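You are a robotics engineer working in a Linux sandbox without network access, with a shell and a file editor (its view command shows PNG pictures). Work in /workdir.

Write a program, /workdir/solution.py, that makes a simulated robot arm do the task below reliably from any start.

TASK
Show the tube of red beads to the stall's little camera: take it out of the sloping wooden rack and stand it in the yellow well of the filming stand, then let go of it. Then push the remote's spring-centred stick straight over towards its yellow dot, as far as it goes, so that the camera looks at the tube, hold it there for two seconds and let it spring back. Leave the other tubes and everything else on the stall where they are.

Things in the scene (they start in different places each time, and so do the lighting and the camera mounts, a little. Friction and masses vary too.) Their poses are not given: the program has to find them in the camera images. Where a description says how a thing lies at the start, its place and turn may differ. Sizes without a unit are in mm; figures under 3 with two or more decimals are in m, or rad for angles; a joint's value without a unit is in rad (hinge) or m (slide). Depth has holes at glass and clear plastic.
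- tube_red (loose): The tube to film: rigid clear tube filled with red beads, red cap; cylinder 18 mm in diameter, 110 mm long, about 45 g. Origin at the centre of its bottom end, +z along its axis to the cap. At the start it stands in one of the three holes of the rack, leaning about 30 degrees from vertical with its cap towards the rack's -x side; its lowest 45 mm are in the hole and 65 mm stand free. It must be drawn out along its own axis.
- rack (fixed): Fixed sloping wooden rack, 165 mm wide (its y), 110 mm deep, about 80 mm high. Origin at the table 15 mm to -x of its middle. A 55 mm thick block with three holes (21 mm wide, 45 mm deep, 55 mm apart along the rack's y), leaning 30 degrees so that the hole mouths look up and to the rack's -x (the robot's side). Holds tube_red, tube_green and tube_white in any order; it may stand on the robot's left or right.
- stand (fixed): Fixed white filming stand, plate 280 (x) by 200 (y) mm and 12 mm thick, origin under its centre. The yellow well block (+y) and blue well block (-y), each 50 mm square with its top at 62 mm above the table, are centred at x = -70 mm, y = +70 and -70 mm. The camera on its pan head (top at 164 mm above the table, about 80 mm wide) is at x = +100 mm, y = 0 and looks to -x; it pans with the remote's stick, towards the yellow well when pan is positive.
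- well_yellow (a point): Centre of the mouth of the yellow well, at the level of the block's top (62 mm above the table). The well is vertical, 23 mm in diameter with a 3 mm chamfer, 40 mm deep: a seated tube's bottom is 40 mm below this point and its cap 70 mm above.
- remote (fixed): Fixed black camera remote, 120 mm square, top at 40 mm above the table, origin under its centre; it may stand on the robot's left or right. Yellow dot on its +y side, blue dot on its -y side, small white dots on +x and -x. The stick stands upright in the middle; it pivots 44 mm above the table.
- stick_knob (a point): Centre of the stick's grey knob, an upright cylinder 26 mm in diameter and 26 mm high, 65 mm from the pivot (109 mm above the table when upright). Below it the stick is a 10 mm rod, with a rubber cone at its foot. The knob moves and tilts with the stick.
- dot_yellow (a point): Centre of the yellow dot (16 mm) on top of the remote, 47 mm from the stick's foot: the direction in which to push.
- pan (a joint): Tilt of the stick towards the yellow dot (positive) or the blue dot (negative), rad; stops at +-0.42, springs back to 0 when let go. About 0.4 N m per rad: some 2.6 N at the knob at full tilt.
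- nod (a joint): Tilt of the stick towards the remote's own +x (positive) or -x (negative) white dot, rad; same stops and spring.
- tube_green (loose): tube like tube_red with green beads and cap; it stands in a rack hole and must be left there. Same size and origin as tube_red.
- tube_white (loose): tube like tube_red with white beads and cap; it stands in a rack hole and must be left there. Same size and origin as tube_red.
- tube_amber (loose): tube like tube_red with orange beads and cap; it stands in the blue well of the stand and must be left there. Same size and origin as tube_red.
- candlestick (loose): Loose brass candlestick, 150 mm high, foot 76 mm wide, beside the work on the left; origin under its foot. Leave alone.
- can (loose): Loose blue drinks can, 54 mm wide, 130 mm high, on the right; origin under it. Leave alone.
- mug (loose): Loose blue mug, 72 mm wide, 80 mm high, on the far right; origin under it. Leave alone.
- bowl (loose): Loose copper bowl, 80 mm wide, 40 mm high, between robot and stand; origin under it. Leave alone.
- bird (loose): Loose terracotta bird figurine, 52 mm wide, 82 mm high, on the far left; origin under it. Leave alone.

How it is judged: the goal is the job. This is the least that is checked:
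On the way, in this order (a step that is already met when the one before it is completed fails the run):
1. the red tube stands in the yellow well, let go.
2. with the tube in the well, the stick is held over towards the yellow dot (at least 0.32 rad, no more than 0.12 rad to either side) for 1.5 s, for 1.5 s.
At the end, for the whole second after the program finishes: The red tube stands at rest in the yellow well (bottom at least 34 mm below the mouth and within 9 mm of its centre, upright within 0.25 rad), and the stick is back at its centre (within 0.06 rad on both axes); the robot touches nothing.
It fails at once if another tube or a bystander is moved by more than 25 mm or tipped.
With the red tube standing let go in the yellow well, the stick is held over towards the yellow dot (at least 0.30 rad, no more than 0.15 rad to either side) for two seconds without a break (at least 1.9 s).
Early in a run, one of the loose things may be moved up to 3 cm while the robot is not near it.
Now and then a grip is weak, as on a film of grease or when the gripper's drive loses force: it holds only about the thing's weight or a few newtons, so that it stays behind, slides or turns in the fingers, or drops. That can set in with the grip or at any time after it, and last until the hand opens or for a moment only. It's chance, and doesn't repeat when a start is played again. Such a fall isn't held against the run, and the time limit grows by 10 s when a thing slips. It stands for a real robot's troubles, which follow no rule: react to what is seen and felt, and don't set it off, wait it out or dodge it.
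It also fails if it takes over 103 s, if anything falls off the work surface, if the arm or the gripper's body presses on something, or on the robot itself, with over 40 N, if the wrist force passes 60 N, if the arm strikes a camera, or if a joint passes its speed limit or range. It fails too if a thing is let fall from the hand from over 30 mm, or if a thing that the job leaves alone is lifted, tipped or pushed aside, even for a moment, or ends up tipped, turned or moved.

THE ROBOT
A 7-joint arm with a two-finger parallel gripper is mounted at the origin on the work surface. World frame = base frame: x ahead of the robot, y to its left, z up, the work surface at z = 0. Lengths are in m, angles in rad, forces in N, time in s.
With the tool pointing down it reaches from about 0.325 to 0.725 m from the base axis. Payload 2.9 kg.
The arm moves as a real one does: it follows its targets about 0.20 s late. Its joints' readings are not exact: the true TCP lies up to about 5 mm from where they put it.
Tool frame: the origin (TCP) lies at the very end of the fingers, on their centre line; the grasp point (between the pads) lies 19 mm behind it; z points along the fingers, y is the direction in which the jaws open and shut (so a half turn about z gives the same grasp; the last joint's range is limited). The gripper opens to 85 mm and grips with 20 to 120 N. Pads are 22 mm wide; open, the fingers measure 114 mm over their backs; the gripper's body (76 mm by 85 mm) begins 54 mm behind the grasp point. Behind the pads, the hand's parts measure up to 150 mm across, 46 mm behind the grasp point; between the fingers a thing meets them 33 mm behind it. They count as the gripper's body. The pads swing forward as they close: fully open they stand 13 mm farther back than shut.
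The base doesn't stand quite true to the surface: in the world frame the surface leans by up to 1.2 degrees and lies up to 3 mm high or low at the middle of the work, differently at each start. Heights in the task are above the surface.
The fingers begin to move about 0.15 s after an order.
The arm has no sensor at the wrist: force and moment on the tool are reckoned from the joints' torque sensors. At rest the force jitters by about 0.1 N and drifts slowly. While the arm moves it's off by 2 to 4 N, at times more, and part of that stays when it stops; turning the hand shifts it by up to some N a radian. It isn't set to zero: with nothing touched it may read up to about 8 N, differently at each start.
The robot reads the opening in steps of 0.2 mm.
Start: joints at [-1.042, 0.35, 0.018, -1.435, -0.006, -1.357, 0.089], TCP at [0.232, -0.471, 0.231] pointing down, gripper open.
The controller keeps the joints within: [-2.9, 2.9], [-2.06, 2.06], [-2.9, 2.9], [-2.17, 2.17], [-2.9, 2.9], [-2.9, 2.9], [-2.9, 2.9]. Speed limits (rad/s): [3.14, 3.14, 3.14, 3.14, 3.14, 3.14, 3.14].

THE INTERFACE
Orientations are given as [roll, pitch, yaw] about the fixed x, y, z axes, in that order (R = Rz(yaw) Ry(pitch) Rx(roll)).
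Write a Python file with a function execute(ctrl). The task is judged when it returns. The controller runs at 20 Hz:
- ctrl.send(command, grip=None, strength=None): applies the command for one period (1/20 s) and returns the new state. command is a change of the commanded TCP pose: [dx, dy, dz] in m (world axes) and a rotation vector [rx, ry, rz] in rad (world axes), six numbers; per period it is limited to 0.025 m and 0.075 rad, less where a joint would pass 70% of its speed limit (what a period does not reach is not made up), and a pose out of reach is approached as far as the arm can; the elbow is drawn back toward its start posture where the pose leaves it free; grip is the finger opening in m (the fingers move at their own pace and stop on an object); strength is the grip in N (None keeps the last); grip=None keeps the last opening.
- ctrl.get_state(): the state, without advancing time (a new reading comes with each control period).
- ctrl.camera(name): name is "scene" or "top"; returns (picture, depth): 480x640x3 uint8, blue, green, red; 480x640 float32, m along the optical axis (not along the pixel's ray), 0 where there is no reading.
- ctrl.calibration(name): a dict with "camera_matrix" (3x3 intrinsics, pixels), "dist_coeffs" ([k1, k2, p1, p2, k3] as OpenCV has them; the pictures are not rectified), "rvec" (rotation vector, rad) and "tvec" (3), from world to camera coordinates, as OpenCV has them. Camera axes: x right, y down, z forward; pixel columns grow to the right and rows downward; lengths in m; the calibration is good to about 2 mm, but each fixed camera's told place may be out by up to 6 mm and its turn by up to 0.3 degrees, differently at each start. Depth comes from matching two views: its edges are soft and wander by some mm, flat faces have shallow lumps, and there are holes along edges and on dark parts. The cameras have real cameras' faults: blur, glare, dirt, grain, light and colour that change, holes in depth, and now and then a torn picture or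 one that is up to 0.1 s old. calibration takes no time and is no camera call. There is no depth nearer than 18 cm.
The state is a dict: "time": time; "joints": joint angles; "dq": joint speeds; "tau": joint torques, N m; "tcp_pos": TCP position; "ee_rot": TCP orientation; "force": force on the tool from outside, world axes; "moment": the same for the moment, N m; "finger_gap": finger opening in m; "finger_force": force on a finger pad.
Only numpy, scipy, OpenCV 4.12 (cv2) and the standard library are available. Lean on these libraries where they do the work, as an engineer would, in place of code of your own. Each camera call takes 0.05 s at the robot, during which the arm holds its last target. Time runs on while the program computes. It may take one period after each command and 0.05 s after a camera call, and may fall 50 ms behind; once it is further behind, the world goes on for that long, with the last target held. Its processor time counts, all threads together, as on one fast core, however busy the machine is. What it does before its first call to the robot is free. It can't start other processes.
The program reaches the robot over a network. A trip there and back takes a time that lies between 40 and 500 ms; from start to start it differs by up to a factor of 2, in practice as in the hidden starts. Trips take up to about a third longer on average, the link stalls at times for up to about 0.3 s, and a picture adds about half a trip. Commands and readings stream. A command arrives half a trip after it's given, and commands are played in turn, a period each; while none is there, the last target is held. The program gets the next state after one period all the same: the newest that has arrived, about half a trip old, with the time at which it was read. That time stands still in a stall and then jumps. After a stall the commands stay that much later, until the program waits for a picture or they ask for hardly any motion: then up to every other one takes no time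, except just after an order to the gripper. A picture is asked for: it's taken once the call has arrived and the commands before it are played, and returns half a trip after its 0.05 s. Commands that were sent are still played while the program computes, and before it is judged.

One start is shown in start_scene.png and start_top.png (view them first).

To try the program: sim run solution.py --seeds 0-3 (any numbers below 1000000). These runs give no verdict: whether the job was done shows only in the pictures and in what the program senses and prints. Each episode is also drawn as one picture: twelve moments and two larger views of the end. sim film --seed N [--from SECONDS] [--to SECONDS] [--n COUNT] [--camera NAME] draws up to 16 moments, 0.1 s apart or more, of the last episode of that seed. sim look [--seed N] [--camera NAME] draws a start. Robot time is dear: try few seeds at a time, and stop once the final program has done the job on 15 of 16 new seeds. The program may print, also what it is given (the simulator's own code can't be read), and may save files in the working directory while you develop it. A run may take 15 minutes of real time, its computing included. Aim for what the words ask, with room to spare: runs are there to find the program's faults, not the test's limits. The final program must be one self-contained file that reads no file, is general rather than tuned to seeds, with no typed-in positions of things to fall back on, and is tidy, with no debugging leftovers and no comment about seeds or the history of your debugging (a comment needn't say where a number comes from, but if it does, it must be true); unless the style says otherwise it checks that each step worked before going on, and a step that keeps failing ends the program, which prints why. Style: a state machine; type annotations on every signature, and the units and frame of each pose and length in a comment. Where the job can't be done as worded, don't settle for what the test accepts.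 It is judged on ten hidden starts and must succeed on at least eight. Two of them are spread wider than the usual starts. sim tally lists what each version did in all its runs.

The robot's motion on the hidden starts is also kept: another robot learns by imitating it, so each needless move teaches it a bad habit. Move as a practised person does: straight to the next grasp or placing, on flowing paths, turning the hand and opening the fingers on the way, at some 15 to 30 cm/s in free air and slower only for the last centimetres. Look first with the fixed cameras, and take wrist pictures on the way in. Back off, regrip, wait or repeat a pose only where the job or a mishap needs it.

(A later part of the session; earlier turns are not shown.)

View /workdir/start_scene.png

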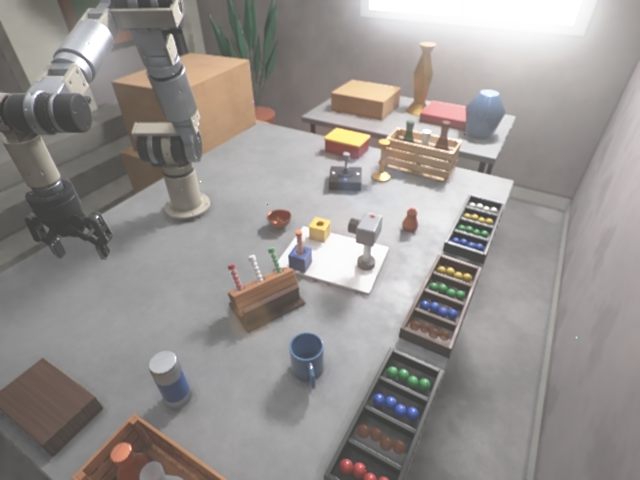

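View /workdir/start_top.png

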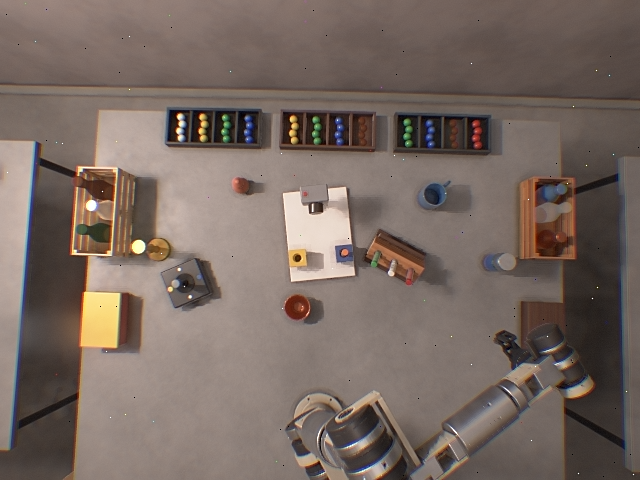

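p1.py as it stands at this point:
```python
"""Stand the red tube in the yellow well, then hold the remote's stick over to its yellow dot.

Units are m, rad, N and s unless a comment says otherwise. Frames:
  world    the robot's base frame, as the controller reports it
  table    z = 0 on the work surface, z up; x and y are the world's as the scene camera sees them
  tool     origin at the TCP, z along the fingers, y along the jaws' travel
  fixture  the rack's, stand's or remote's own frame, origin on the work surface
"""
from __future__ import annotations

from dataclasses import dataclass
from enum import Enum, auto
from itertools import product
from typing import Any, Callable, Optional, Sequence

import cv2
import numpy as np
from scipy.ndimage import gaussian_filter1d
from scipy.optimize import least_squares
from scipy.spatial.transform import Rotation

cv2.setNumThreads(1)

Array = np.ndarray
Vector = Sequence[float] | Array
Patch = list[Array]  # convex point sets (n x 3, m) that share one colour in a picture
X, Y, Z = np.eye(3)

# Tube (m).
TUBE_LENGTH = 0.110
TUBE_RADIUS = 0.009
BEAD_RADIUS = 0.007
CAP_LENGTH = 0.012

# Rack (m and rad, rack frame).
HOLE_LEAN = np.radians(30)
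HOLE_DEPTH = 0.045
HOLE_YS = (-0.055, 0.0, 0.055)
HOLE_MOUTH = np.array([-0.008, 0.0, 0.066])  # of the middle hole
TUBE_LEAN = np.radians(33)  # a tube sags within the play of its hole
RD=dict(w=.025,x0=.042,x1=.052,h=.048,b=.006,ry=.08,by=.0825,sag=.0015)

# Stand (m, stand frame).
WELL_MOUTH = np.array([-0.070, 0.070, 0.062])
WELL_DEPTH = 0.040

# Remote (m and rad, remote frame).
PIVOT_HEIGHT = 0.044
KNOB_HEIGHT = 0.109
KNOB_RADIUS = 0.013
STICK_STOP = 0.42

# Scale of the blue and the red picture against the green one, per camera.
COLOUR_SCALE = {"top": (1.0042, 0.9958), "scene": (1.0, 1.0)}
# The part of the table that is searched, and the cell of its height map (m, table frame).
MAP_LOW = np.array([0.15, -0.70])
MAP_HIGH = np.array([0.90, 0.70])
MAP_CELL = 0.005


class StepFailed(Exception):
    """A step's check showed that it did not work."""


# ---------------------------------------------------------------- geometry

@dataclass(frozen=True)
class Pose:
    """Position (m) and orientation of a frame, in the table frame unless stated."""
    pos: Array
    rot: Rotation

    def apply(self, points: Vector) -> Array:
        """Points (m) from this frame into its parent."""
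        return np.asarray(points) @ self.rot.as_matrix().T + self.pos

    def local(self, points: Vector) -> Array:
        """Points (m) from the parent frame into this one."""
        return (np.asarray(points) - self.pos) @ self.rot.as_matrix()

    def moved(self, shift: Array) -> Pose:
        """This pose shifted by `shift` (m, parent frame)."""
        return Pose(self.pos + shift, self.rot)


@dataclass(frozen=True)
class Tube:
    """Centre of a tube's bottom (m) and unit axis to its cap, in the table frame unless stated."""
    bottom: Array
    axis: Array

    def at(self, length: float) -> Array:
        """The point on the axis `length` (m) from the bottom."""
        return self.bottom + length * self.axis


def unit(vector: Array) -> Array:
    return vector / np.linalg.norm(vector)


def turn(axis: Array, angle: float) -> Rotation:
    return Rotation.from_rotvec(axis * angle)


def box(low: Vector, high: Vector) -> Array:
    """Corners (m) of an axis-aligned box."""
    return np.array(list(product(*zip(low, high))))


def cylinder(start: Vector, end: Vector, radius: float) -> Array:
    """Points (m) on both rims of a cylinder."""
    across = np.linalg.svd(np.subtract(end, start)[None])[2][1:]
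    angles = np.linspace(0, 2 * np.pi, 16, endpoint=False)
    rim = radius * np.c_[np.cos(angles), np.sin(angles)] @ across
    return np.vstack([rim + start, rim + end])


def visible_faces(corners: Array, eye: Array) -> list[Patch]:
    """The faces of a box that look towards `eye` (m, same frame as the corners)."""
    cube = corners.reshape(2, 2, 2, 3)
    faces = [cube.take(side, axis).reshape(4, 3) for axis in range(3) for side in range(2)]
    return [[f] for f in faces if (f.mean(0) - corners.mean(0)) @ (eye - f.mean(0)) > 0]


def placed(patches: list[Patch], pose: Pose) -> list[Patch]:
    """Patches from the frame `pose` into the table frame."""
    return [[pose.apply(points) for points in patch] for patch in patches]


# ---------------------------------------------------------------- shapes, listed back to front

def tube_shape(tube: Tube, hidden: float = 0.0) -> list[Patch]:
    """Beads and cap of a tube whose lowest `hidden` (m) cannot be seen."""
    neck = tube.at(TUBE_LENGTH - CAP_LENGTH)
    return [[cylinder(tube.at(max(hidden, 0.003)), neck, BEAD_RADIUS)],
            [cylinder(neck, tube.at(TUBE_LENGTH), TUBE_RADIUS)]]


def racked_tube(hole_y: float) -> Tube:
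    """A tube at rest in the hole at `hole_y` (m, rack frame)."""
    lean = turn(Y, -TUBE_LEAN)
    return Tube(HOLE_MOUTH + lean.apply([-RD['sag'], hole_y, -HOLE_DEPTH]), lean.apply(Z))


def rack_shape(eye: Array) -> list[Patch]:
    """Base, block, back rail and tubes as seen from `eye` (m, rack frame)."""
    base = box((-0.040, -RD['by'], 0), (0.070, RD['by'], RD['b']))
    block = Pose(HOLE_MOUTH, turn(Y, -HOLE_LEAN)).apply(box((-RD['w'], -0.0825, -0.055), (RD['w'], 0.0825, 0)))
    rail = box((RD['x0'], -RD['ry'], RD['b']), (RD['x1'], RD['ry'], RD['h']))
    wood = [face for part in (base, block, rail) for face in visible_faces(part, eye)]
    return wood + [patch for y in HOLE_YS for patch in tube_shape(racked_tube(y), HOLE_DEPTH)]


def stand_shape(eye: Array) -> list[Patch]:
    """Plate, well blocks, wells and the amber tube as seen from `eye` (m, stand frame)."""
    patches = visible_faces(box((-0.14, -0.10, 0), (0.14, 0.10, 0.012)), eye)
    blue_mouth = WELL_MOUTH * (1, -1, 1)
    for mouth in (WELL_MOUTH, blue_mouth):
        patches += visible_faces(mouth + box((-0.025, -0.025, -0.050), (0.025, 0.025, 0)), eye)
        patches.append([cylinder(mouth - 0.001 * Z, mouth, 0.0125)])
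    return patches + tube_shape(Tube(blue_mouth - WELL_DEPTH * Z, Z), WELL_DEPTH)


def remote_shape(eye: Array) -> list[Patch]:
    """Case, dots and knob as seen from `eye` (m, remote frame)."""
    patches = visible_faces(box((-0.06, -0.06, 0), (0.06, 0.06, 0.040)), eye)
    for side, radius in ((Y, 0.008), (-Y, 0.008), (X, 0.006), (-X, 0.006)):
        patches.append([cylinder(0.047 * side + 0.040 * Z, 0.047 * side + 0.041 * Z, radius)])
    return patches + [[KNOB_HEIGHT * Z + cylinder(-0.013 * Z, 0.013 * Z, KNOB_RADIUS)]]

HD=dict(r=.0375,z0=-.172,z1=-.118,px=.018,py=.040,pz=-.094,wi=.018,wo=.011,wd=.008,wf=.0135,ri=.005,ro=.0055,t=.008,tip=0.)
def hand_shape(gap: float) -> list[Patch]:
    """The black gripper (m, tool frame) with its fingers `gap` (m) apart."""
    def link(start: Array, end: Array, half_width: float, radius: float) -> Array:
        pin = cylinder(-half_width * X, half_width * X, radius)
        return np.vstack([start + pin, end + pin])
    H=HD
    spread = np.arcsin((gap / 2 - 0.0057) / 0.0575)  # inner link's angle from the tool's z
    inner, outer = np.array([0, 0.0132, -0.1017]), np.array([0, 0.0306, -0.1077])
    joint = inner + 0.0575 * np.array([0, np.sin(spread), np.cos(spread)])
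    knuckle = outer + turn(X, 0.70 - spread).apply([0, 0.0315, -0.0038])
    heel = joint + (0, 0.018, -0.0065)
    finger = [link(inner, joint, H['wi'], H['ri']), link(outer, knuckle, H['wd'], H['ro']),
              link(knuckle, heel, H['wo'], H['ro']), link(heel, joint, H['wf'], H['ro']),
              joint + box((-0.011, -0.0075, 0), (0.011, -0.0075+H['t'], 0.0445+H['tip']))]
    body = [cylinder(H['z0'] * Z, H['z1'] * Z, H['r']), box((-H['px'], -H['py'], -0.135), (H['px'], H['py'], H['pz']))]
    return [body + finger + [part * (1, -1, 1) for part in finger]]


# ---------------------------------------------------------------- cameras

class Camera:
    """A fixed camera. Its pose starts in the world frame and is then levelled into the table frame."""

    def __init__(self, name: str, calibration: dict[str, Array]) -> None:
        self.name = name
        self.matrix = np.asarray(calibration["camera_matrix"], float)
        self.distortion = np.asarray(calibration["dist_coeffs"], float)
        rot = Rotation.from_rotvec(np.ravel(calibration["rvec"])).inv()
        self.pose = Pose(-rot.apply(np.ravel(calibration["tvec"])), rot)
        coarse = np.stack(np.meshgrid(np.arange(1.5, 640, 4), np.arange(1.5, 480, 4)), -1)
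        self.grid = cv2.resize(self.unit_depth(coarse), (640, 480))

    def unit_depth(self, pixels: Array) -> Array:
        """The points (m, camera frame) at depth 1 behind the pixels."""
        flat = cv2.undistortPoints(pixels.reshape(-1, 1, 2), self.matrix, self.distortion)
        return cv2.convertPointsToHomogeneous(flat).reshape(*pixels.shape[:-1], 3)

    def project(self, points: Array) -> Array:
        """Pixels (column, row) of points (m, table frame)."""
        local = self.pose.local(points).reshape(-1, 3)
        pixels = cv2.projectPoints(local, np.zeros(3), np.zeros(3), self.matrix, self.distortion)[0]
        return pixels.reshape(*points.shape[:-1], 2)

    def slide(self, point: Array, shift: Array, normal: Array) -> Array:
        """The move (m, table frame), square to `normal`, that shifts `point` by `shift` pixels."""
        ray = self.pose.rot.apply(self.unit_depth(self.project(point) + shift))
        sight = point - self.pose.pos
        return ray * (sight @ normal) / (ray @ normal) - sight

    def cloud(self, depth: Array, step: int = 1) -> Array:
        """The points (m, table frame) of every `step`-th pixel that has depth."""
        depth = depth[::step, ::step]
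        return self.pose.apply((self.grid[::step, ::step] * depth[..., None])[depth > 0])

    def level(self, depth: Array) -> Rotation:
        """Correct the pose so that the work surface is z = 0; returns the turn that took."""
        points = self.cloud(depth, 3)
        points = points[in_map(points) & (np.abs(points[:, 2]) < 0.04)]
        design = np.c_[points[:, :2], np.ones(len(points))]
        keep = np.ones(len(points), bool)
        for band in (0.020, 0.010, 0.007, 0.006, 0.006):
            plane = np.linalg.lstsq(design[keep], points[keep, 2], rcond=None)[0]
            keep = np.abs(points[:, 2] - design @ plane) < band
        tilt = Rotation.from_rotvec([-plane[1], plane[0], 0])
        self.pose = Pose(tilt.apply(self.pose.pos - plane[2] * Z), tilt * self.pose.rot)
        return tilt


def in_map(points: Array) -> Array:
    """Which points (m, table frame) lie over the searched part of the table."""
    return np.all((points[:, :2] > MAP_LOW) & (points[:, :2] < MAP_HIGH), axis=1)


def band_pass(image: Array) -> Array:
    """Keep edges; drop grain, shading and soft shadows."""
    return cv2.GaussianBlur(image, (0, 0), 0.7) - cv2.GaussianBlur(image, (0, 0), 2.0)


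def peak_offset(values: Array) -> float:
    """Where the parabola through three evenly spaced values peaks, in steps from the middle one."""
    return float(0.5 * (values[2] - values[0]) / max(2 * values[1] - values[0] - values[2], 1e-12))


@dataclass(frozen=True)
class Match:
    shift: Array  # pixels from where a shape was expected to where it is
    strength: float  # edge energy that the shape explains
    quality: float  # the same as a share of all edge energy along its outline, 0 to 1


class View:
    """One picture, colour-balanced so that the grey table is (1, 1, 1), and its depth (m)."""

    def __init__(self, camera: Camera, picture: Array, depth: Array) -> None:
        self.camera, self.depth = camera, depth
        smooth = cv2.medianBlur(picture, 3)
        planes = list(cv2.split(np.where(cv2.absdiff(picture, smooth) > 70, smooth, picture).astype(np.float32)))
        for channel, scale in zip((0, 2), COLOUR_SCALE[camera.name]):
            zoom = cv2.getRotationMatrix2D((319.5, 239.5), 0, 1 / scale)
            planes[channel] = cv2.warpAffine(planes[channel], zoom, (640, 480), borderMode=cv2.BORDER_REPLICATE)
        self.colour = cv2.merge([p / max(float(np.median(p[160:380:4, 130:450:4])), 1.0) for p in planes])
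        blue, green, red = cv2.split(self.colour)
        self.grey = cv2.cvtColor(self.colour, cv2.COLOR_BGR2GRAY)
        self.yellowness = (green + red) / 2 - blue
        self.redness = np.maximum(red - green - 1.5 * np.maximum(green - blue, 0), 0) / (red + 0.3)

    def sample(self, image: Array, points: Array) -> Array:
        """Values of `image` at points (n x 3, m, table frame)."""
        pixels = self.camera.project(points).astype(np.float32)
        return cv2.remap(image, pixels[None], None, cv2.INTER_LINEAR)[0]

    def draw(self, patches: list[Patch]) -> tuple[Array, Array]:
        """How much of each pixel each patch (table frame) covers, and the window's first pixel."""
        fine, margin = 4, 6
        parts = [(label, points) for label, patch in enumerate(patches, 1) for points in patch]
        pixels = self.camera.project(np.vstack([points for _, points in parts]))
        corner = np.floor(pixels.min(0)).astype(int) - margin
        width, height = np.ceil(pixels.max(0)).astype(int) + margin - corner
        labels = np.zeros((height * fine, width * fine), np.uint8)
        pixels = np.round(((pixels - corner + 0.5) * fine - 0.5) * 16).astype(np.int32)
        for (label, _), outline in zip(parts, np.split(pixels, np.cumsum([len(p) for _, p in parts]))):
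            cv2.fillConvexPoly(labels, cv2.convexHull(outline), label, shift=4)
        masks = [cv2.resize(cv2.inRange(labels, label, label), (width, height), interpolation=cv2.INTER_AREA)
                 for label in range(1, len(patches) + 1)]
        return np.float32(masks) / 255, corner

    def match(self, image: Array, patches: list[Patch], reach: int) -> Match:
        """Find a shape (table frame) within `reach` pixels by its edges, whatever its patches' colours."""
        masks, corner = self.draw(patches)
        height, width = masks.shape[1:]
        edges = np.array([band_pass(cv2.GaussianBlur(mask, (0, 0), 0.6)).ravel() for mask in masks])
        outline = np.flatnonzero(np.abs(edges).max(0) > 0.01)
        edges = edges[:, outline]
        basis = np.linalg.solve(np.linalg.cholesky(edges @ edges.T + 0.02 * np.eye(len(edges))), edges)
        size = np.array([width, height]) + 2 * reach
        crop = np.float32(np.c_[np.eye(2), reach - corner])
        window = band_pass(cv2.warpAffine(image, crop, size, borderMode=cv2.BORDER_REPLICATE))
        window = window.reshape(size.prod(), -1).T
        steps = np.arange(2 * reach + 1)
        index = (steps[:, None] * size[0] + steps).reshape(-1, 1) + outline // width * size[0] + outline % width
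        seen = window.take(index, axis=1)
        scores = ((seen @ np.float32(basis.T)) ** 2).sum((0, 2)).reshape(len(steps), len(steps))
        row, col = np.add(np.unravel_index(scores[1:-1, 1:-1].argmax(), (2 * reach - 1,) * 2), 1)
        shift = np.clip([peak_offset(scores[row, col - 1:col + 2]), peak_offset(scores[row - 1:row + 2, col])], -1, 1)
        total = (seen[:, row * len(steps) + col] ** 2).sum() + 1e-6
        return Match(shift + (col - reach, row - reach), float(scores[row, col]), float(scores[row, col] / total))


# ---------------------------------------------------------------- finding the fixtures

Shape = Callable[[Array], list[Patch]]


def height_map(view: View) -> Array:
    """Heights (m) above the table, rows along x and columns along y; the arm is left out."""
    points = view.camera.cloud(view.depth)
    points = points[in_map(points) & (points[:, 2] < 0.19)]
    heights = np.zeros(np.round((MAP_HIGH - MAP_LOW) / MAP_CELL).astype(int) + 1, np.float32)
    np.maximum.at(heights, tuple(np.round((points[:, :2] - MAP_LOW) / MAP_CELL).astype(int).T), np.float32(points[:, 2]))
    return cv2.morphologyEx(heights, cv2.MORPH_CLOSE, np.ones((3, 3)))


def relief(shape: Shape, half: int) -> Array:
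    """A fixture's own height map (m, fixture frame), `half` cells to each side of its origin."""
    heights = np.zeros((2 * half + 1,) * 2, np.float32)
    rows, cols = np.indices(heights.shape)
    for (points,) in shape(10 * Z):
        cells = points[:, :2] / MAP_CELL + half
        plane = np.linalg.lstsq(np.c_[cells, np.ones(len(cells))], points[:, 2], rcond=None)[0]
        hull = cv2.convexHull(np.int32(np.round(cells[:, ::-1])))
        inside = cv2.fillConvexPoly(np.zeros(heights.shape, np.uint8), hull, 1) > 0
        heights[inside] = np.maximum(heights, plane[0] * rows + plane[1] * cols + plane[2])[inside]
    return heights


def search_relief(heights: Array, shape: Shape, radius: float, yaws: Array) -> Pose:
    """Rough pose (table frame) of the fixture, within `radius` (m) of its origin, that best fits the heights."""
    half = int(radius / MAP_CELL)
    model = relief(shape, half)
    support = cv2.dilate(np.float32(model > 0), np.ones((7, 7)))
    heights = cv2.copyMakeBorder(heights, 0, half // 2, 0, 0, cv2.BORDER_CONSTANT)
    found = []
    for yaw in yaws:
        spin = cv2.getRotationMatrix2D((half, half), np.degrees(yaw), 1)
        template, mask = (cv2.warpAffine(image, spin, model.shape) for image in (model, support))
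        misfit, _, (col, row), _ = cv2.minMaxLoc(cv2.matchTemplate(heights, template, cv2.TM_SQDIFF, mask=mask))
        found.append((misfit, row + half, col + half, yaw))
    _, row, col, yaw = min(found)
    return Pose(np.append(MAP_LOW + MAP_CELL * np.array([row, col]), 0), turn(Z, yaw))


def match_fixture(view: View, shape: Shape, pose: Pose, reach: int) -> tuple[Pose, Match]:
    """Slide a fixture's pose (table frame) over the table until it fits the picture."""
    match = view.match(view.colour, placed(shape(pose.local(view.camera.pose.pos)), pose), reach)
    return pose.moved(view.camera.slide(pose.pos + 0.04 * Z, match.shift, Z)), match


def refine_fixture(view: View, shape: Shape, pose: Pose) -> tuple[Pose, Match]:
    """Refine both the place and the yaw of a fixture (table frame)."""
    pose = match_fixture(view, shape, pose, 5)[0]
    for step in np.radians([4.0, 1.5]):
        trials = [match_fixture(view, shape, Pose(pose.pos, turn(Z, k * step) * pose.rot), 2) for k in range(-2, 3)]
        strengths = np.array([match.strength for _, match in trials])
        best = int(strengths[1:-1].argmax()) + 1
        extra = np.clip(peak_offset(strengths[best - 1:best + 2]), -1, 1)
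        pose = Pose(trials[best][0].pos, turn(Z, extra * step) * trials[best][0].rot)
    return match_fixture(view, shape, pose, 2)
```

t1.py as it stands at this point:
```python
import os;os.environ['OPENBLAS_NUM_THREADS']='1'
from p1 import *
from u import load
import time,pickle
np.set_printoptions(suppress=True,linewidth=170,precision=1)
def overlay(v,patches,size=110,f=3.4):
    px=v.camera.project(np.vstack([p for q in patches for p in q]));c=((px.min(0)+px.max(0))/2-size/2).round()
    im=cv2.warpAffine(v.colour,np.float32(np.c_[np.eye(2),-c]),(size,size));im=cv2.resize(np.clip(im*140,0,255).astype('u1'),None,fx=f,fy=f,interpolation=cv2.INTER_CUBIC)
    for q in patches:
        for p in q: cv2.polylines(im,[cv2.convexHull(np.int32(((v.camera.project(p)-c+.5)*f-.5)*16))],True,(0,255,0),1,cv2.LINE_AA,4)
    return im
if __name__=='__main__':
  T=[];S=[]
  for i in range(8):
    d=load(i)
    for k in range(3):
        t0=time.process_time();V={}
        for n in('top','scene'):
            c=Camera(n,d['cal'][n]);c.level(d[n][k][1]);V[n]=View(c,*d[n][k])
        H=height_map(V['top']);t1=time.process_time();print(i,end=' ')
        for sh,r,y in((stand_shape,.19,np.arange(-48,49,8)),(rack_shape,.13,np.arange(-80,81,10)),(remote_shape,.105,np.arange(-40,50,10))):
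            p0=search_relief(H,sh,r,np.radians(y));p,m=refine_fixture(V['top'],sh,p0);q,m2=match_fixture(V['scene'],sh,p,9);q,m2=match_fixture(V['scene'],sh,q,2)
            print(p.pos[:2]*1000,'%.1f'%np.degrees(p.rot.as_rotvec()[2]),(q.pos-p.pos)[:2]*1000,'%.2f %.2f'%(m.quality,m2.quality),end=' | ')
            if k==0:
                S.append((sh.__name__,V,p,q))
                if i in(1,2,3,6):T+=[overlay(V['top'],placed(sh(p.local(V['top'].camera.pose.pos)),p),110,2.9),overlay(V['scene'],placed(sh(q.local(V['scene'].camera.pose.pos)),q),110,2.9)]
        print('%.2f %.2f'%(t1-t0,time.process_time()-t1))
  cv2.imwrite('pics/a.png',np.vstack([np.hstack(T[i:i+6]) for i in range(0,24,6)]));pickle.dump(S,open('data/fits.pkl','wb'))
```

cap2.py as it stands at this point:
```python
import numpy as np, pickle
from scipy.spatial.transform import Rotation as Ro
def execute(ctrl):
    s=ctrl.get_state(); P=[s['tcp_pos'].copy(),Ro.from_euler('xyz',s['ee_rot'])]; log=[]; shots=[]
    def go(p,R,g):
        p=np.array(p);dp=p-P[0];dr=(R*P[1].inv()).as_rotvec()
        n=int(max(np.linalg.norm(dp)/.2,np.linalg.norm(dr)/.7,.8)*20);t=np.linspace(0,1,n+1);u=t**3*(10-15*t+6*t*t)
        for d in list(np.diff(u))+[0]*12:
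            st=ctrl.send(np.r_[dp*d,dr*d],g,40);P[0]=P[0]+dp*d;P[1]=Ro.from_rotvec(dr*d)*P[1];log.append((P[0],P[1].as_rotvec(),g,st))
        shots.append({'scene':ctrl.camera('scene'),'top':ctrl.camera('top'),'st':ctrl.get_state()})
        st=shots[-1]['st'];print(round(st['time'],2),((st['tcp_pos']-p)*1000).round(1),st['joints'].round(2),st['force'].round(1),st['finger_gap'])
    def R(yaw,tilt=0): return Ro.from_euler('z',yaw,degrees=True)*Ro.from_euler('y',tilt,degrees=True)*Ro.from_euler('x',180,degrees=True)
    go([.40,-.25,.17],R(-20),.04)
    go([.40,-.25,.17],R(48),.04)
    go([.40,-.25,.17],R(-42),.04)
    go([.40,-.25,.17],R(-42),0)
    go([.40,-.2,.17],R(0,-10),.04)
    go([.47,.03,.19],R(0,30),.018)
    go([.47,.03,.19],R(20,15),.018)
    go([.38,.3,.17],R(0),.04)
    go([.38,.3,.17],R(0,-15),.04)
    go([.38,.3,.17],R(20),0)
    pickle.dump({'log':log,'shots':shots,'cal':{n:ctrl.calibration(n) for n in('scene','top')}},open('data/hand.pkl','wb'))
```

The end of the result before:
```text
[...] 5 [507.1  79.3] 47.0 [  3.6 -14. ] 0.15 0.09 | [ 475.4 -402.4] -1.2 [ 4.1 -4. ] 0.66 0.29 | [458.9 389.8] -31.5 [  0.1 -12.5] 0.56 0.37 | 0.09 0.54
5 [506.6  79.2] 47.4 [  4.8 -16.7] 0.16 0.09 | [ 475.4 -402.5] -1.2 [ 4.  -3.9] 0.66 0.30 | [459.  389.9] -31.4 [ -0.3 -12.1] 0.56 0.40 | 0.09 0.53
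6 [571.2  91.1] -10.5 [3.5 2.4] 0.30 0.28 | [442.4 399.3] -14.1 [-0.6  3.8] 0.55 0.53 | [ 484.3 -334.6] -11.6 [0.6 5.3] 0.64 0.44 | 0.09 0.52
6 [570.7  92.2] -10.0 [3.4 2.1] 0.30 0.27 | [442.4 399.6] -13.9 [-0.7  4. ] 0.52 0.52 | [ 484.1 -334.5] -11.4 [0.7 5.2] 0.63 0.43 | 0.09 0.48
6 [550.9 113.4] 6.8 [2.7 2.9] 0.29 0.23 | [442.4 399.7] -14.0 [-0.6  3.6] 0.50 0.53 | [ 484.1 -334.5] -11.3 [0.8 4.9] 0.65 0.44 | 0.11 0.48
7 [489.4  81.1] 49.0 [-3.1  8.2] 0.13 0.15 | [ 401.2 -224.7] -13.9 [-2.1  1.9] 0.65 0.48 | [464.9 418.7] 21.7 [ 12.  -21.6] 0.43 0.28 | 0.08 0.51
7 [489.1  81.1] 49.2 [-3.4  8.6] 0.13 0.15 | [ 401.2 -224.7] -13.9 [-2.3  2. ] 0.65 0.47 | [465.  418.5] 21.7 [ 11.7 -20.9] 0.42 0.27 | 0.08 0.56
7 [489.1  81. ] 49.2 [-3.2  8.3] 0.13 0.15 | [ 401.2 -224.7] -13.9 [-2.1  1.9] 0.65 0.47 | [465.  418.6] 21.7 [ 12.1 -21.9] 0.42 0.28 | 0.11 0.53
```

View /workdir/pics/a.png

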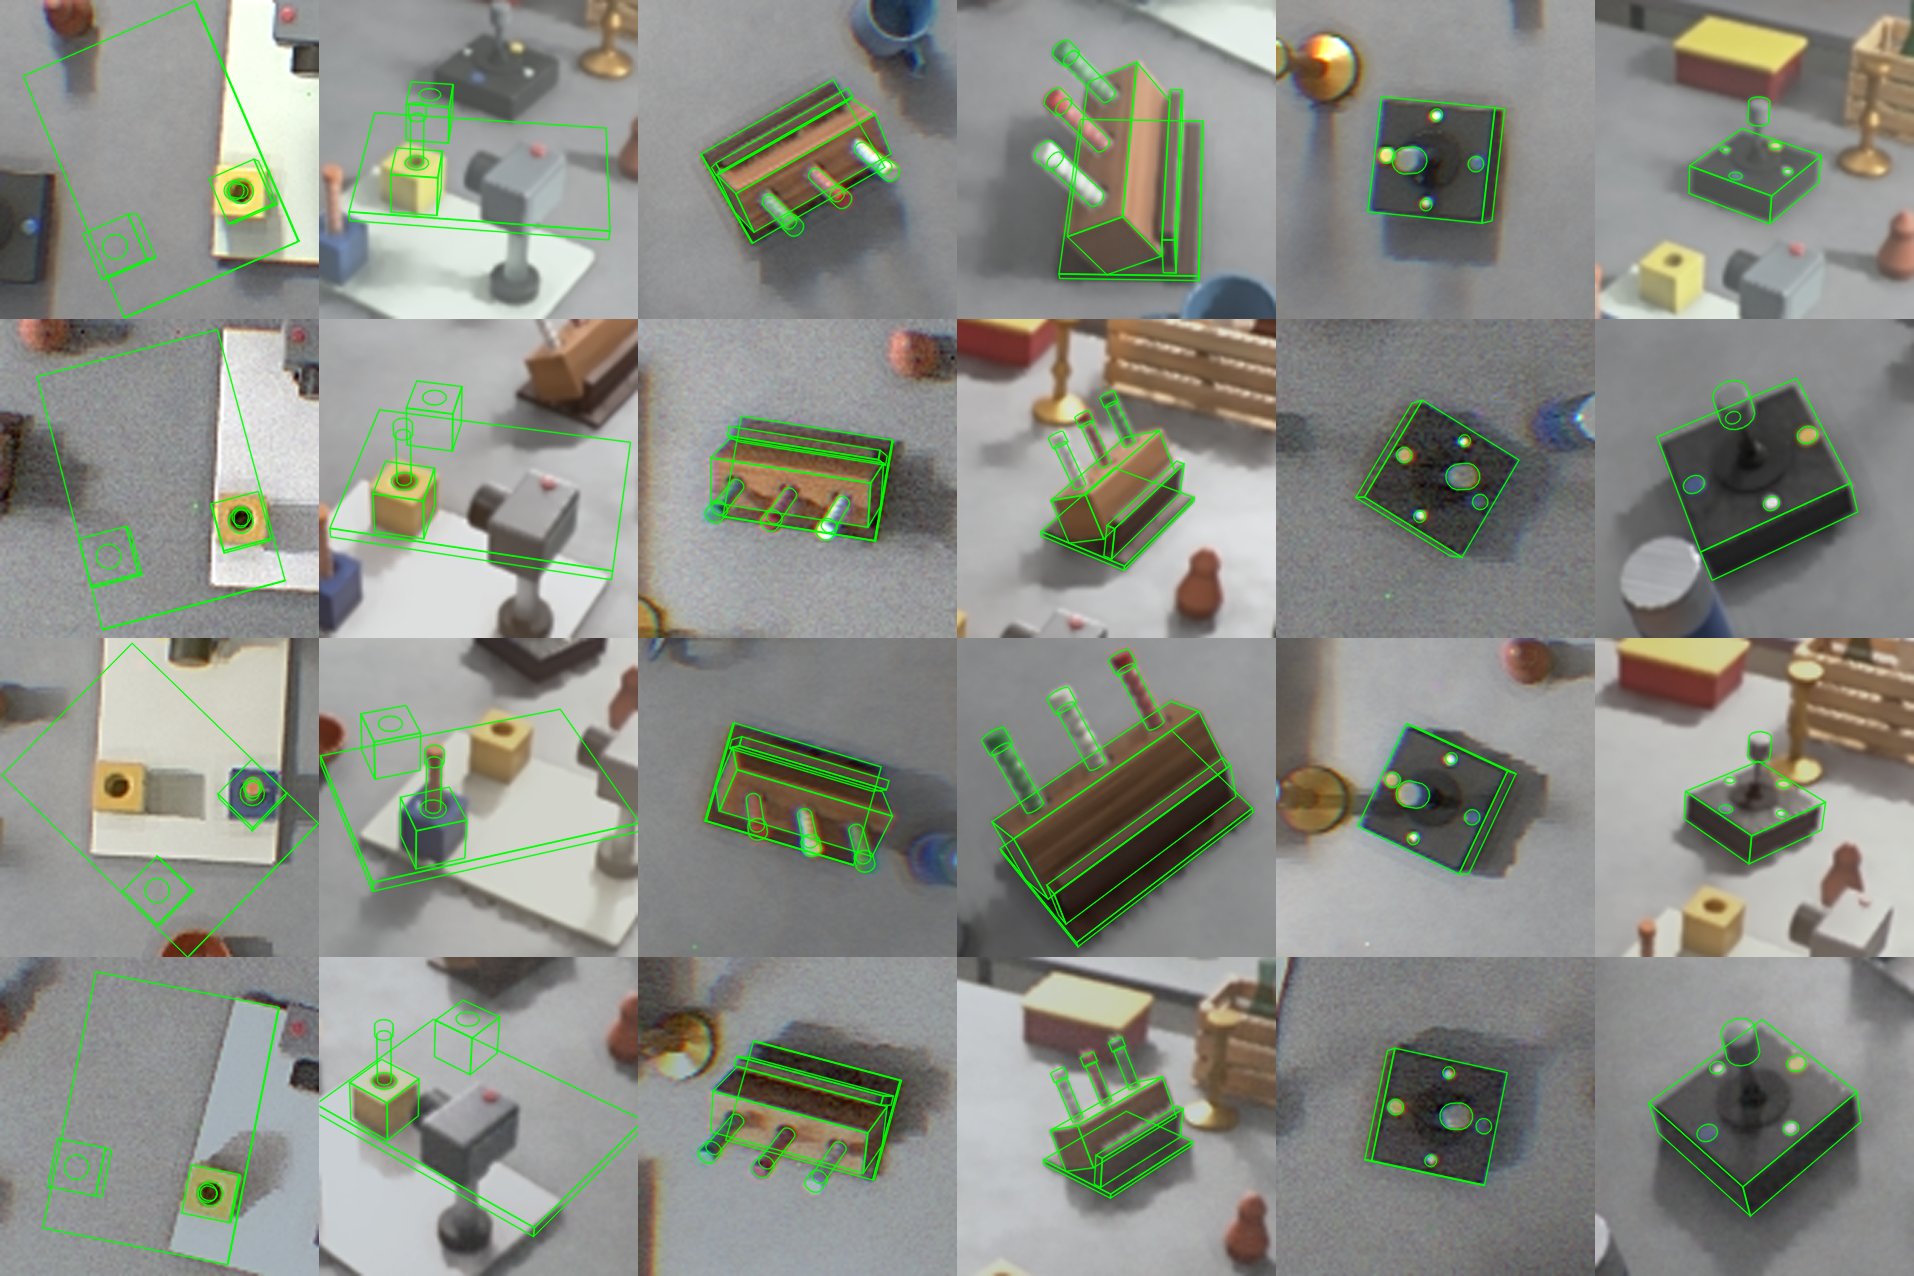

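```bash
cd /workdir; python3 - <<'E'
s=open('p1.py').read()
s=s.replace('''"""Plate, well blocks, wells and the amber tube as''','''"""Plate, well blocks, wells, amber tube and camera as''')
s=s.replace('''    return patches + tube_shape(Tube(blue_mouth - WELL_DEPTH * Z, Z), WELL_DEPTH)
''','''    patches += tube_shape(Tube(blue_mouth - WELL_DEPTH * Z, Z), WELL_DEPTH)
    return patches + [[box((0.075, -0.036, 0.112), (0.125, 0.036, 0.164))]]
''')
open('p1.py','w').write(s)
s=open('t1.py').read()
s=s.replace("q,m2=match_fixture(V['scene'],sh,p,9);q,m2=match_fixture(V['scene'],sh,q,2)","""q,m2=match_fixture(V['scene'],sh,p,9 if sh is stand_shape else 3);q,m2=match_fixture(V['scene'],sh,q,1)
            if sh is stand_shape: V['top'].camera.pose=V['top'].camera.pose.moved(q.pos-p.pos);H=height_map(V['top'])""").replace("range(3):","range(2):")
open('t1.py','w').write(s)
E
python3 t1.py
cat > t2.py <<'E'
from t1 import *
import p1
S=[s for s in pickle.load(open('data/fits.pkl','rb')) if s[0]=='rack_shape']
P=dict(p1.RD,mx=-.008,mz=.066,lean=.033,cap=.012,bead=.007)
def f():
    p1.RD.update(P);p1.HOLE_MOUTH[:]=P['mx'],0,P['mz'];p1.TUBE_LEAN=np.radians(P['lean']*1000);p1.CAP_LENGTH=P['cap'];p1.BEAD_RADIUS=P['bead']
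    return np.mean([np.log(match_fixture(V[n],rack_shape,x,2)[1].strength) for _,V,p,q in S for n,x in(('top',p),('scene',q))])
b=f();print(b)
for st in(.002,.002,.001,.001,.0005):
    for k in P:
        for sg in(1,-1):
            while 1:
                P[k]+=sg*st;c=f()
                if c>b:b=c
                else:P[k]-=sg*st;break
    print(b,{k:round(v*1000,1) for k,v in P.items()})
E
cat > t3.py <<'E'
from t1 import *
import p1
d=pickle.load(open('data/hand.pkl','rb'));c=Camera('scene',d['cal']['scene'])
S=[(View(c,*s['scene']),s['st']) for s in d['shots']]
for i in range(1,8):
    D=load(i);S.append((View(Camera('scene',D['cal']['scene']),*D['scene'][0]),D['st']))
P=p1.HD
def pat(st): return placed(hand_shape(st['finger_gap']),Pose(st['tcp_pos'],Rotation.from_euler('xyz',st['ee_rot'])))
def M(): return [v.match(np.minimum(v.grey,1),pat(st),6) for v,st in S]
f=lambda:np.mean([np.log(m.strength) for m in M()])
b=f();print(b)
for st in(.002,.001,.001):
    for k in P:
        for sg in(1,-1):
            while 1:
                P[k]+=sg*st;c=f()
                if c>b:b=c
                else:P[k]-=sg*st;break
    print(b,{k:round(v*1000,1) for k,v in P.items()})
T=[]
for (v,st),m in zip(S,M()):
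    sl=v.camera.slide(st['tcp_pos'],m.shift,unit(st['tcp_pos']-v.camera.pose.pos));print(sl*1000,round(m.quality,2));T.append(overlay(v,[[p+sl for p in pat(st)[0]]],100,3.8))
cv2.imwrite('pics/a.png',np.vstack([np.hstack(T[i:i+5]) for i in range(0,15,5)]))
E
python3 t2.py > o2 & python3 t3.py; wait; cat o2
```

View /workdir/pics/a.png

```text
0 [586.2 -80.1] 9.9 [-7.  -2.3] 0.65 0.61 | [425.3 295.7] -3.4 [-2.4  2.6] 0.44 0.66 | [ 456.5 -405.5] 15.8 [0.1 1.8] 0.67 0.44 | 0.12 0.46
0 [586.2 -80.1] 9.9 [-7.1 -2.1] 0.65 0.57 | [425.2 295.9] -3.5 [-2.3  2.5] 0.44 0.70 | [ 456.5 -405.4] 15.8 [0.  1.5] 0.67 0.44 | 0.08 0.42
1 [519.7  63.4] -4.9 [  8.7 -14.2] 0.57 0.63 | [ 577.7 -251.5] 28.3 [-2.3  4.5] 0.59 0.50 | [436.8 392.9] -6.6 [-0.7  1.4] 0.56 0.57 | 0.07 0.39
1 [519.7  63.5] -4.9 [  8.9 -14.5] 0.58 0.63 | [ 577.8 -251.8] 28.3 [-2.4  4.9] 0.60 0.51 | [437.  392.6] -6.6 [-0.5  0.6] 0.55 0.57 | 0.07 0.37
2 [613.9 -66. ] -2.1 [-6.3 -0.8] 0.67 0.65 | [595.4 333.7] -8.2 [-2.4  0. ] 0.43 0.50 | [ 486.3 -382.4] -30.9 [-2.   2.1] 0.60 0.47 | 0.07 0.55
2 [614. -66.] -2.1 [-6.5 -0.7] 0.67 0.64 | [595.3 333.7] -8.1 [-2.2 -0.1] 0.42 0.50 | [ 486.1 -382.3] -31.1 [-1.8  2.1] 0.59 0.47 | 0.09 0.59
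3 [657.2  48.3] -2.1 [-0.2 -0.6] 0.66 0.52 | [ 496.6 -409.1] -15.4 [-1.3  4.1] 0.67 0.40 | [526.9 364.7] -23.5 [0.  1.3] 0.46 0.34 | 0.06 0.50
3 [657.2  48.3] -2.1 [-0.2 -0.5] 0.67 0.52 | [ 496.7 -408.9] -15.1 [-1.4  4. ] 0.67 0.40 | [526.9 364.9] -23.6 [0.2 0.9] 0.46 0.34 | 0.08 0.53
4 [554.9 -68.3] -2.4 [ 0.7 -1.7] 0.68 0.63 | [481.8 301.2] -23.7 [-5.8  1.7] 0.46 0.65 | [ 439.2 -442.7] -22.9 [1.4 2.5] 0.64 0.49 | 0.07 0.58
4 [554.9 -68.3] -2.4 [ 0.7 -1.9] 0.68 0.61 | [481.9 301. ] -23.7 [-5.7  1.6] 0.46 0.65 | [ 439.2 -442.8] -22.9 [1.4 2.6] 0.64 0.50 | 0.10 0.52
5 [583.5  47. ] -2.2 [ 2.2 -9.7] 0.60 0.59 | [ 477.6 -412.1] -1.3 [1.8 5.5] 0.65 0.30 | [461.2 380.2] -31.4 [-2.1 -3.3] 0.58 0.38 | 0.08 0.50
5 [583.6  47. ] -2.2 [  2.2 -10. ] 0.60 0.59 | [ 477.7 -412.3] -1.3 [1.8 5.7] 0.66 0.28 | [461.2 380. ] -31.4 [-2.3 -2.6] 0.56 0.38 | 0.10 0.56
6 [541.3 -49.7] -13.8 [2.4 2.4] 0.54 0.55 | [444.8 401.7] -14.0 [-2.4  0.9] 0.55 0.52 | [ 486.7 -332.2] -11.6 [-1.7  2.8] 0.64 0.44 | 0.09 0.56
6 [541.3 -49.8] -13.8 [2.2 2.5] 0.58 0.54 | [444.6 402.1] -13.9 [-2.7  1.4] 0.51 0.52 | [ 486.4 -332. ] -11.4 [-1.6  2.5] 0.63 0.42 | 0.10 0.46
7 [574.7  42.9] -7.0 [1.3 0.3] 0.57 0.59 | [ 402.4 -224.4] -14.0 [-3.5  1.6] 0.65 0.48 | [466.2 419. ] 21.7 [2.9 1.1] 0.43 0.24 | 0.06 0.40
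7 [574.7  42.9] -7.0 [1.1 0.6] 0.56 0.59 | [ 402.3 -224.1] -13.9 [-3.5  1.4] 0.65 0.48 | [466.1 419.1] 21.5 [2.8 1.4] 0.42 0.24 | 0.07 0.38
0.43808542369956727
1.1412006080056472 {'r': 35.5, 'z0': -168.0, 'z1': -128.0, 'px': 6.0, 'py': 38.0, 'pz': -90.0, 'wi': 16.0, 'wo': 11.0, 'wd': 0.0, 'wf': 7.5, 'ri': 3.0, 'ro': 5.5, 't': 8.0, 'tip': -2.0}
1.1579862652029844 {'r': 35.5, 'z0': -167.0, 'z1': -130.0, 'px': 6.0, 'py': 38.0, 'pz': -92.0, 'wi': 16.0, 'wo': 11.0, 'wd': 0.0, 'wf': 6.5, 'ri': 3.0, 'ro': 5.5, 't': 9.0, 'tip': -3.0}
1.1634376709727243 {'r': 35.5, 'z0': -168.0, 'z1': -130.0, 'px': 7.0, 'py': 37.0, 'pz': -93.0, 'wi': 16.0, 'wo': 11.0, 'wd': 0.0, 'wf': 6.5, 'ri': 3.0, 'ro': 5.5, 't': 9.0, 'tip': -3.0}
[-2.5  3.   4.5] 0.41
[-2.4  3.9  5.2] 0.38
[-1.6  3.3  4. ] 0.41
[-2.1  3.2  4.3] 0.32
[-2.9  3.8  5.9] 0.5
[-2.5  5.   8.3] 0.44
[-2.3  4.1  7.1] 0.3
[-3.9  3.1  8.7] 0.24
[-3.3  3.3  8.4] 0.26
[-3.5  3.2  8.4] 0.21
[ 2.8  1.3 -3.2] 0.29
[1.5 4.  0. ] 0.21
[ 2.6  2.3 -2.2] 0.19
[-2.4  1.9  4.1] 0.19
[ 0.2  0.6 -0. ] 0.22
[ 1.8  2.6 -1.1] 0.34
[-0.7  4.3  3.3] 0.19
3.1188841553744675
3.2281049832017725 {'w': 27.0, 'x0': 40.0, 'x1': 52.0, 'h': 50.0, 'b': 6.0, 'ry': 74.0, 'by': 82.5, 'sag': 1.5, 'mx': -8.0, 'mz': 66.0, 'lean': 33.0, 'cap': 2.0, 'bead': 5.0}
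3.2377595106251116 {'w': 27.0, 'x0': 40.0, 'x1': 52.0, 'h': 52.0, 'b': 6.0, 'ry': 76.0, 'by': 82.5, 'sag': -0.5, 'mx': -8.0, 'mz': 66.0, 'lean': 35.0, 'cap': 2.0, 'bead': 5.0}
3.2497943790948396 {'w': 27.0, 'x0': 41.0, 'x1': 53.0, 'h': 54.0, 'b': 6.0, 'ry': 75.0, 'by': 84.5, 'sag': -1.5, 'mx': -8.0, 'mz': 67.0, 'lean': 35.0, 'cap': 1.0, 'bead': 5.0}
3.2553789857113604 {'w': 27.0, 'x0': 41.0, 'x1': 52.0, 'h': 54.0, 'b': 7.0, 'ry': 74.0, 'by': 83.5, 'sag': -1.5, 'mx': -8.0, 'mz': 66.0, 'lean': 35.0, 'cap': 1.0, 'bead': 5.0}
3.258085008239039 {'w': 27.0, 'x0': 41.0, 'x1': 52.5, 'h': 54.5, 'b': 6.5, 'ry': 74.0, 'by': 83.5, 'sag': -1.5, 'mx': -8.0, 'mz': 66.5, 'lean': 35.0, 'cap': 0.5, 'bead': 5.0}
```

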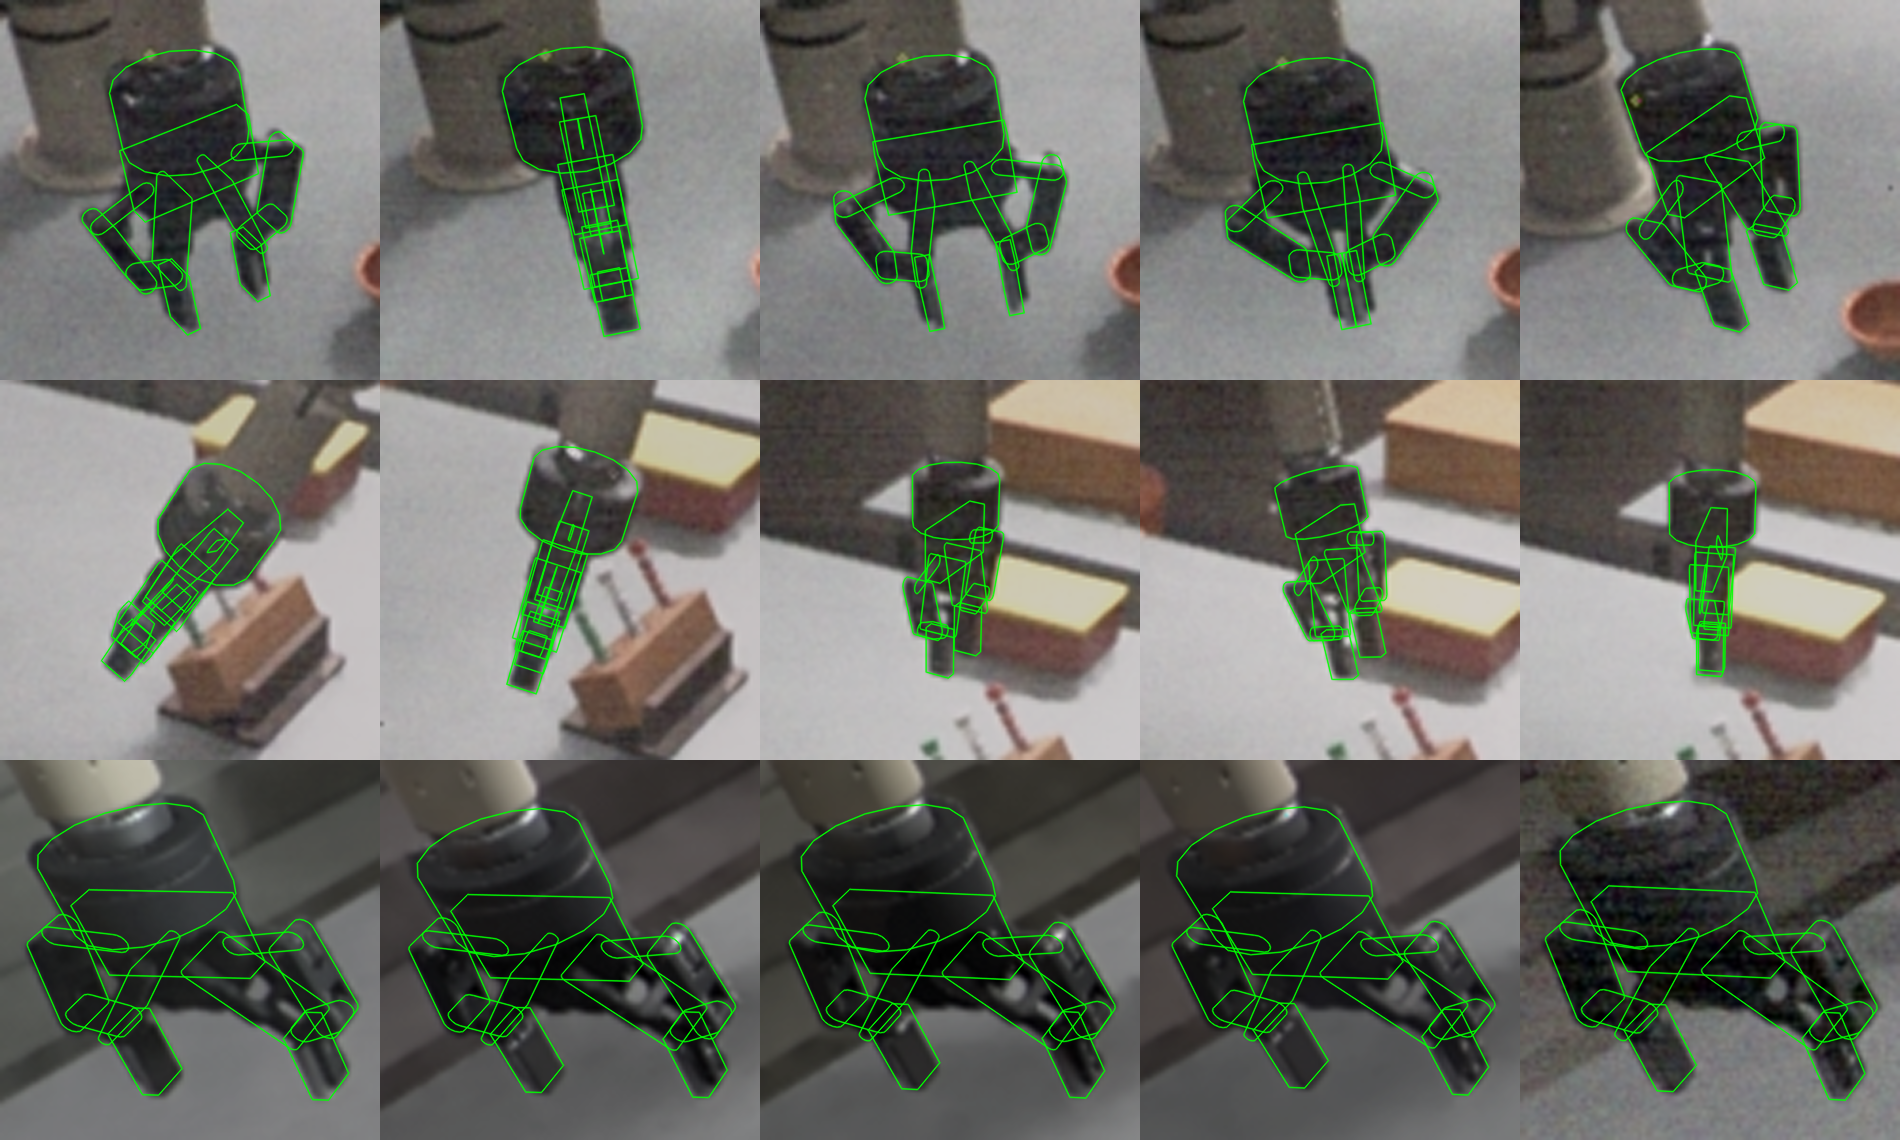

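```bash
cd /workdir; python3 - <<'E'
import re
s=open('p1.py').read()
s=re.sub(r"RD=dict.*\n","",s);s=re.sub(r"HD=dict.*\n","\n",s)
for k,v in dict(w=.027,x0=.041,x1=.053,h=.054,b=.006,ry=.075,by=.0825).items(): s=s.replace(f"RD['{k}']",str(v))
s=s.replace("-RD['sag']","0.0015").replace("    H=HD\n","\n").replace("np.radians(33)","np.radians(33.5)")
for k,v in dict(r=.0365,z0=-.168,z1=-.128,px=.012,py=.033,pz=-.078,wi=.017,wo=.011,wd=.004,wf=.009,ri=.004,ro=.0055).items(): s=s.replace(f"H['{k}']",str(v))
s=s.replace("-0.0075+H['t']","0.0015").replace("0.0445+H['tip']","0.043")
open('p1.py','w').write(s)
E
cat > t3.py <<'E'
from t1 import *
d=pickle.load(open('data/hand.pkl','rb'));c=Camera('scene',d['cal']['scene'])
S=[(View(c,*s['scene']),s['st']) for s in d['shots']]
for i in range(0,4):
    D=load(i)
    for k in range(3):S.append((View(Camera('scene',D['cal']['scene']),*D['scene'][k]),D['st']))
zs=np.arange(-.12,-.30,-.012);print(zs*1000)
for v,st in S:
    P=Pose(st['tcp_pos'],Rotation.from_euler('xyz',st['ee_rot']));c=v.camera
    m=v.match(np.minimum(v.grey,1),placed(hand_shape(st['finger_gap']),P),6);mid=P.apply(-.07*Z)
    sl=c.slide(mid,m.shift,unit(mid-c.pose.pos));P=P.moved(sl)
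    q=P.local(c.cloud(v.depth));e=P.local(c.pose.pos);e[2]=0;e=unit(e);a=q@e;b=q@np.cross(Z,e)
    print(sl*1000,'%.2f'%m.quality,np.array([np.median(np.hypot(a,b)[k]) if (k:=(abs(b)<.018)&(abs(q[:,2]-z)<.006)&(a>0)&(a<.07)).any() else 0 for z in zs])*1000)
E
python3 t3.py
```

```text
[-120. -132. -144. -156. -168. -180. -192. -204. -216. -228. -240. -252. -264. -276. -288.]
[-3.   3.   5.6] 0.41 [27.5 36.9 39.3 38.5 35.4 24.2 22.4 25.2 26.4 26.9 27.3 27.5 28.  22.4 19.6]
[-3.1  4.3  6.9] 0.41 [38.4 40.3 40.6 39.8 33.9 24.8 23.9 27.3 29.  29.  29.1 29.6 30.1 24.8 21.1]
[-1.4  3.3  4.4] 0.39 [25.4 34.9 38.7 39.9 38.4 23.8 20.7 24.7 26.4 27.3 27.8 27.8 27.8 25.  19.3]
[-2.3  3.2  5.1] 0.34 [26.6 36.9 39.7 39.5 37.4 25.4 22.  23.7 25.1 26.2 28.  27.9 28.  24.1 20.1]
[-3.8  4.   7.8] 0.50 [31.7 38.8 40.4 40.6 37.1 23.1 21.6 27.9 27.8 28.4 29.3 28.9 29.5 23.9 21.7]
[-1.9  5.   8.6] 0.36 [35.1 35.7 37.8 38.3 32.4 24.8 24.7 26.4 27.  27.1 27.5 27.7 26.9 18.7 14.9]
[-1.7  4.9  8.6] 0.25 [33.4 35.2 37.8 39.  31.1 23.  22.2 27.4 27.6 26.5 26.2 27.7 27.2 18.5 13.3]
[-3.3  2.5  8. ] 0.20 [29.7 33.4 34.3 33.8 32.9 21.1 16.6 22.8 26.2 26.7 27.1 25.4 25.  21.2 12.7]
[-3.3  2.8  8.7] 0.22 [33.  37.5 37.  34.1 33.7 22.9 19.3 24.4 24.4 23.4 25.2 27.5 27.5 22.  15.9]
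[-2.9  3.3  9.3] 0.16 [35.2 32.  33.1 34.1 29.4 18.8 16.2 21.  23.  25.2 25.4 24.3 23.9 19.  10. ]
[-2.9  2.4  5.4] 0.23 [27.8 36.4 39.5 40.3 39.1 23.6 20.8 26.3 26.5 27.3 28.3 28.6 28.9 26.2 23.5]
[-2.8  2.4  5.4] 0.25 [31.2 37.1 40.2 39.7 37.8 23.9 22.2 27.3 26.2 26.1 26.8 28.1 29.  25.6 23.2]
[-2.9  2.2  5.3] 0.22 [27.6 37.1 39.  39.  37.2 23.2 21.9 27.4 26.5 27.2 27.6 27.8 28.2 25.5 22.6]
[ 2.4  1.5 -2.8] 0.38 [24.9 39.2 41.1 41.7 41.6 27.9 23.5 29.8 30.7 30.8 30.2 29.5 30.1 26.4 23.6]
[ 2.4  1.5 -2.9] 0.38 [26.3 38.  40.3 41.2 41.  27.4 23.7 30.1 29.4 30.  29.9 30.  29.8 26.8 24.2]
[ 2.4  1.5 -2.9] 0.37 [29.5 40.7 42.3 43.3 42.2 27.1 22.5 28.7 29.4 30.5 29.9 29.6 29.8 27.  23.9]
[1.3 4.1 0.3] 0.22 [27.9 36.5 38.6 38.3 34.7 24.4 22.9 27.6 26.3 25.1 26.4 26.3 26.5 23.2 22.2]
[1.3 4.2 0.3] 0.22 [28.2 35.3 37.6 38.9 32.5 23.4 22.  26.6 27.1 27.2 27.8 27.8 27.1 22.7 21.7]
[1.3 4.2 0.3] 0.22 [29.2 36.1 37.6 36.6 34.3 23.7 21.3 25.9 27.2 26.9 27.4 26.7 26.5 22.6 22.5]
[ 2.4  2.4 -2.1] 0.21 [25.7 37.7 41.1 40.5 37.2 25.8 23.6 26.5 27.6 27.7 27.4 27.  28.2 25.1 22.4]
[ 2.3  2.4 -2.1] 0.21 [26.4 36.8 40.7 39.2 38.5 26.1 22.  27.6 27.7 27.2 27.8 26.9 27.8 25.2 22.9]
[ 2.4  2.3 -2.1] 0.21 [25.6 36.8 40.2 39.7 38.  26.8 23.2 26.5 27.5 27.7 27.6 26.4 28.  26.5 22.7]
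```

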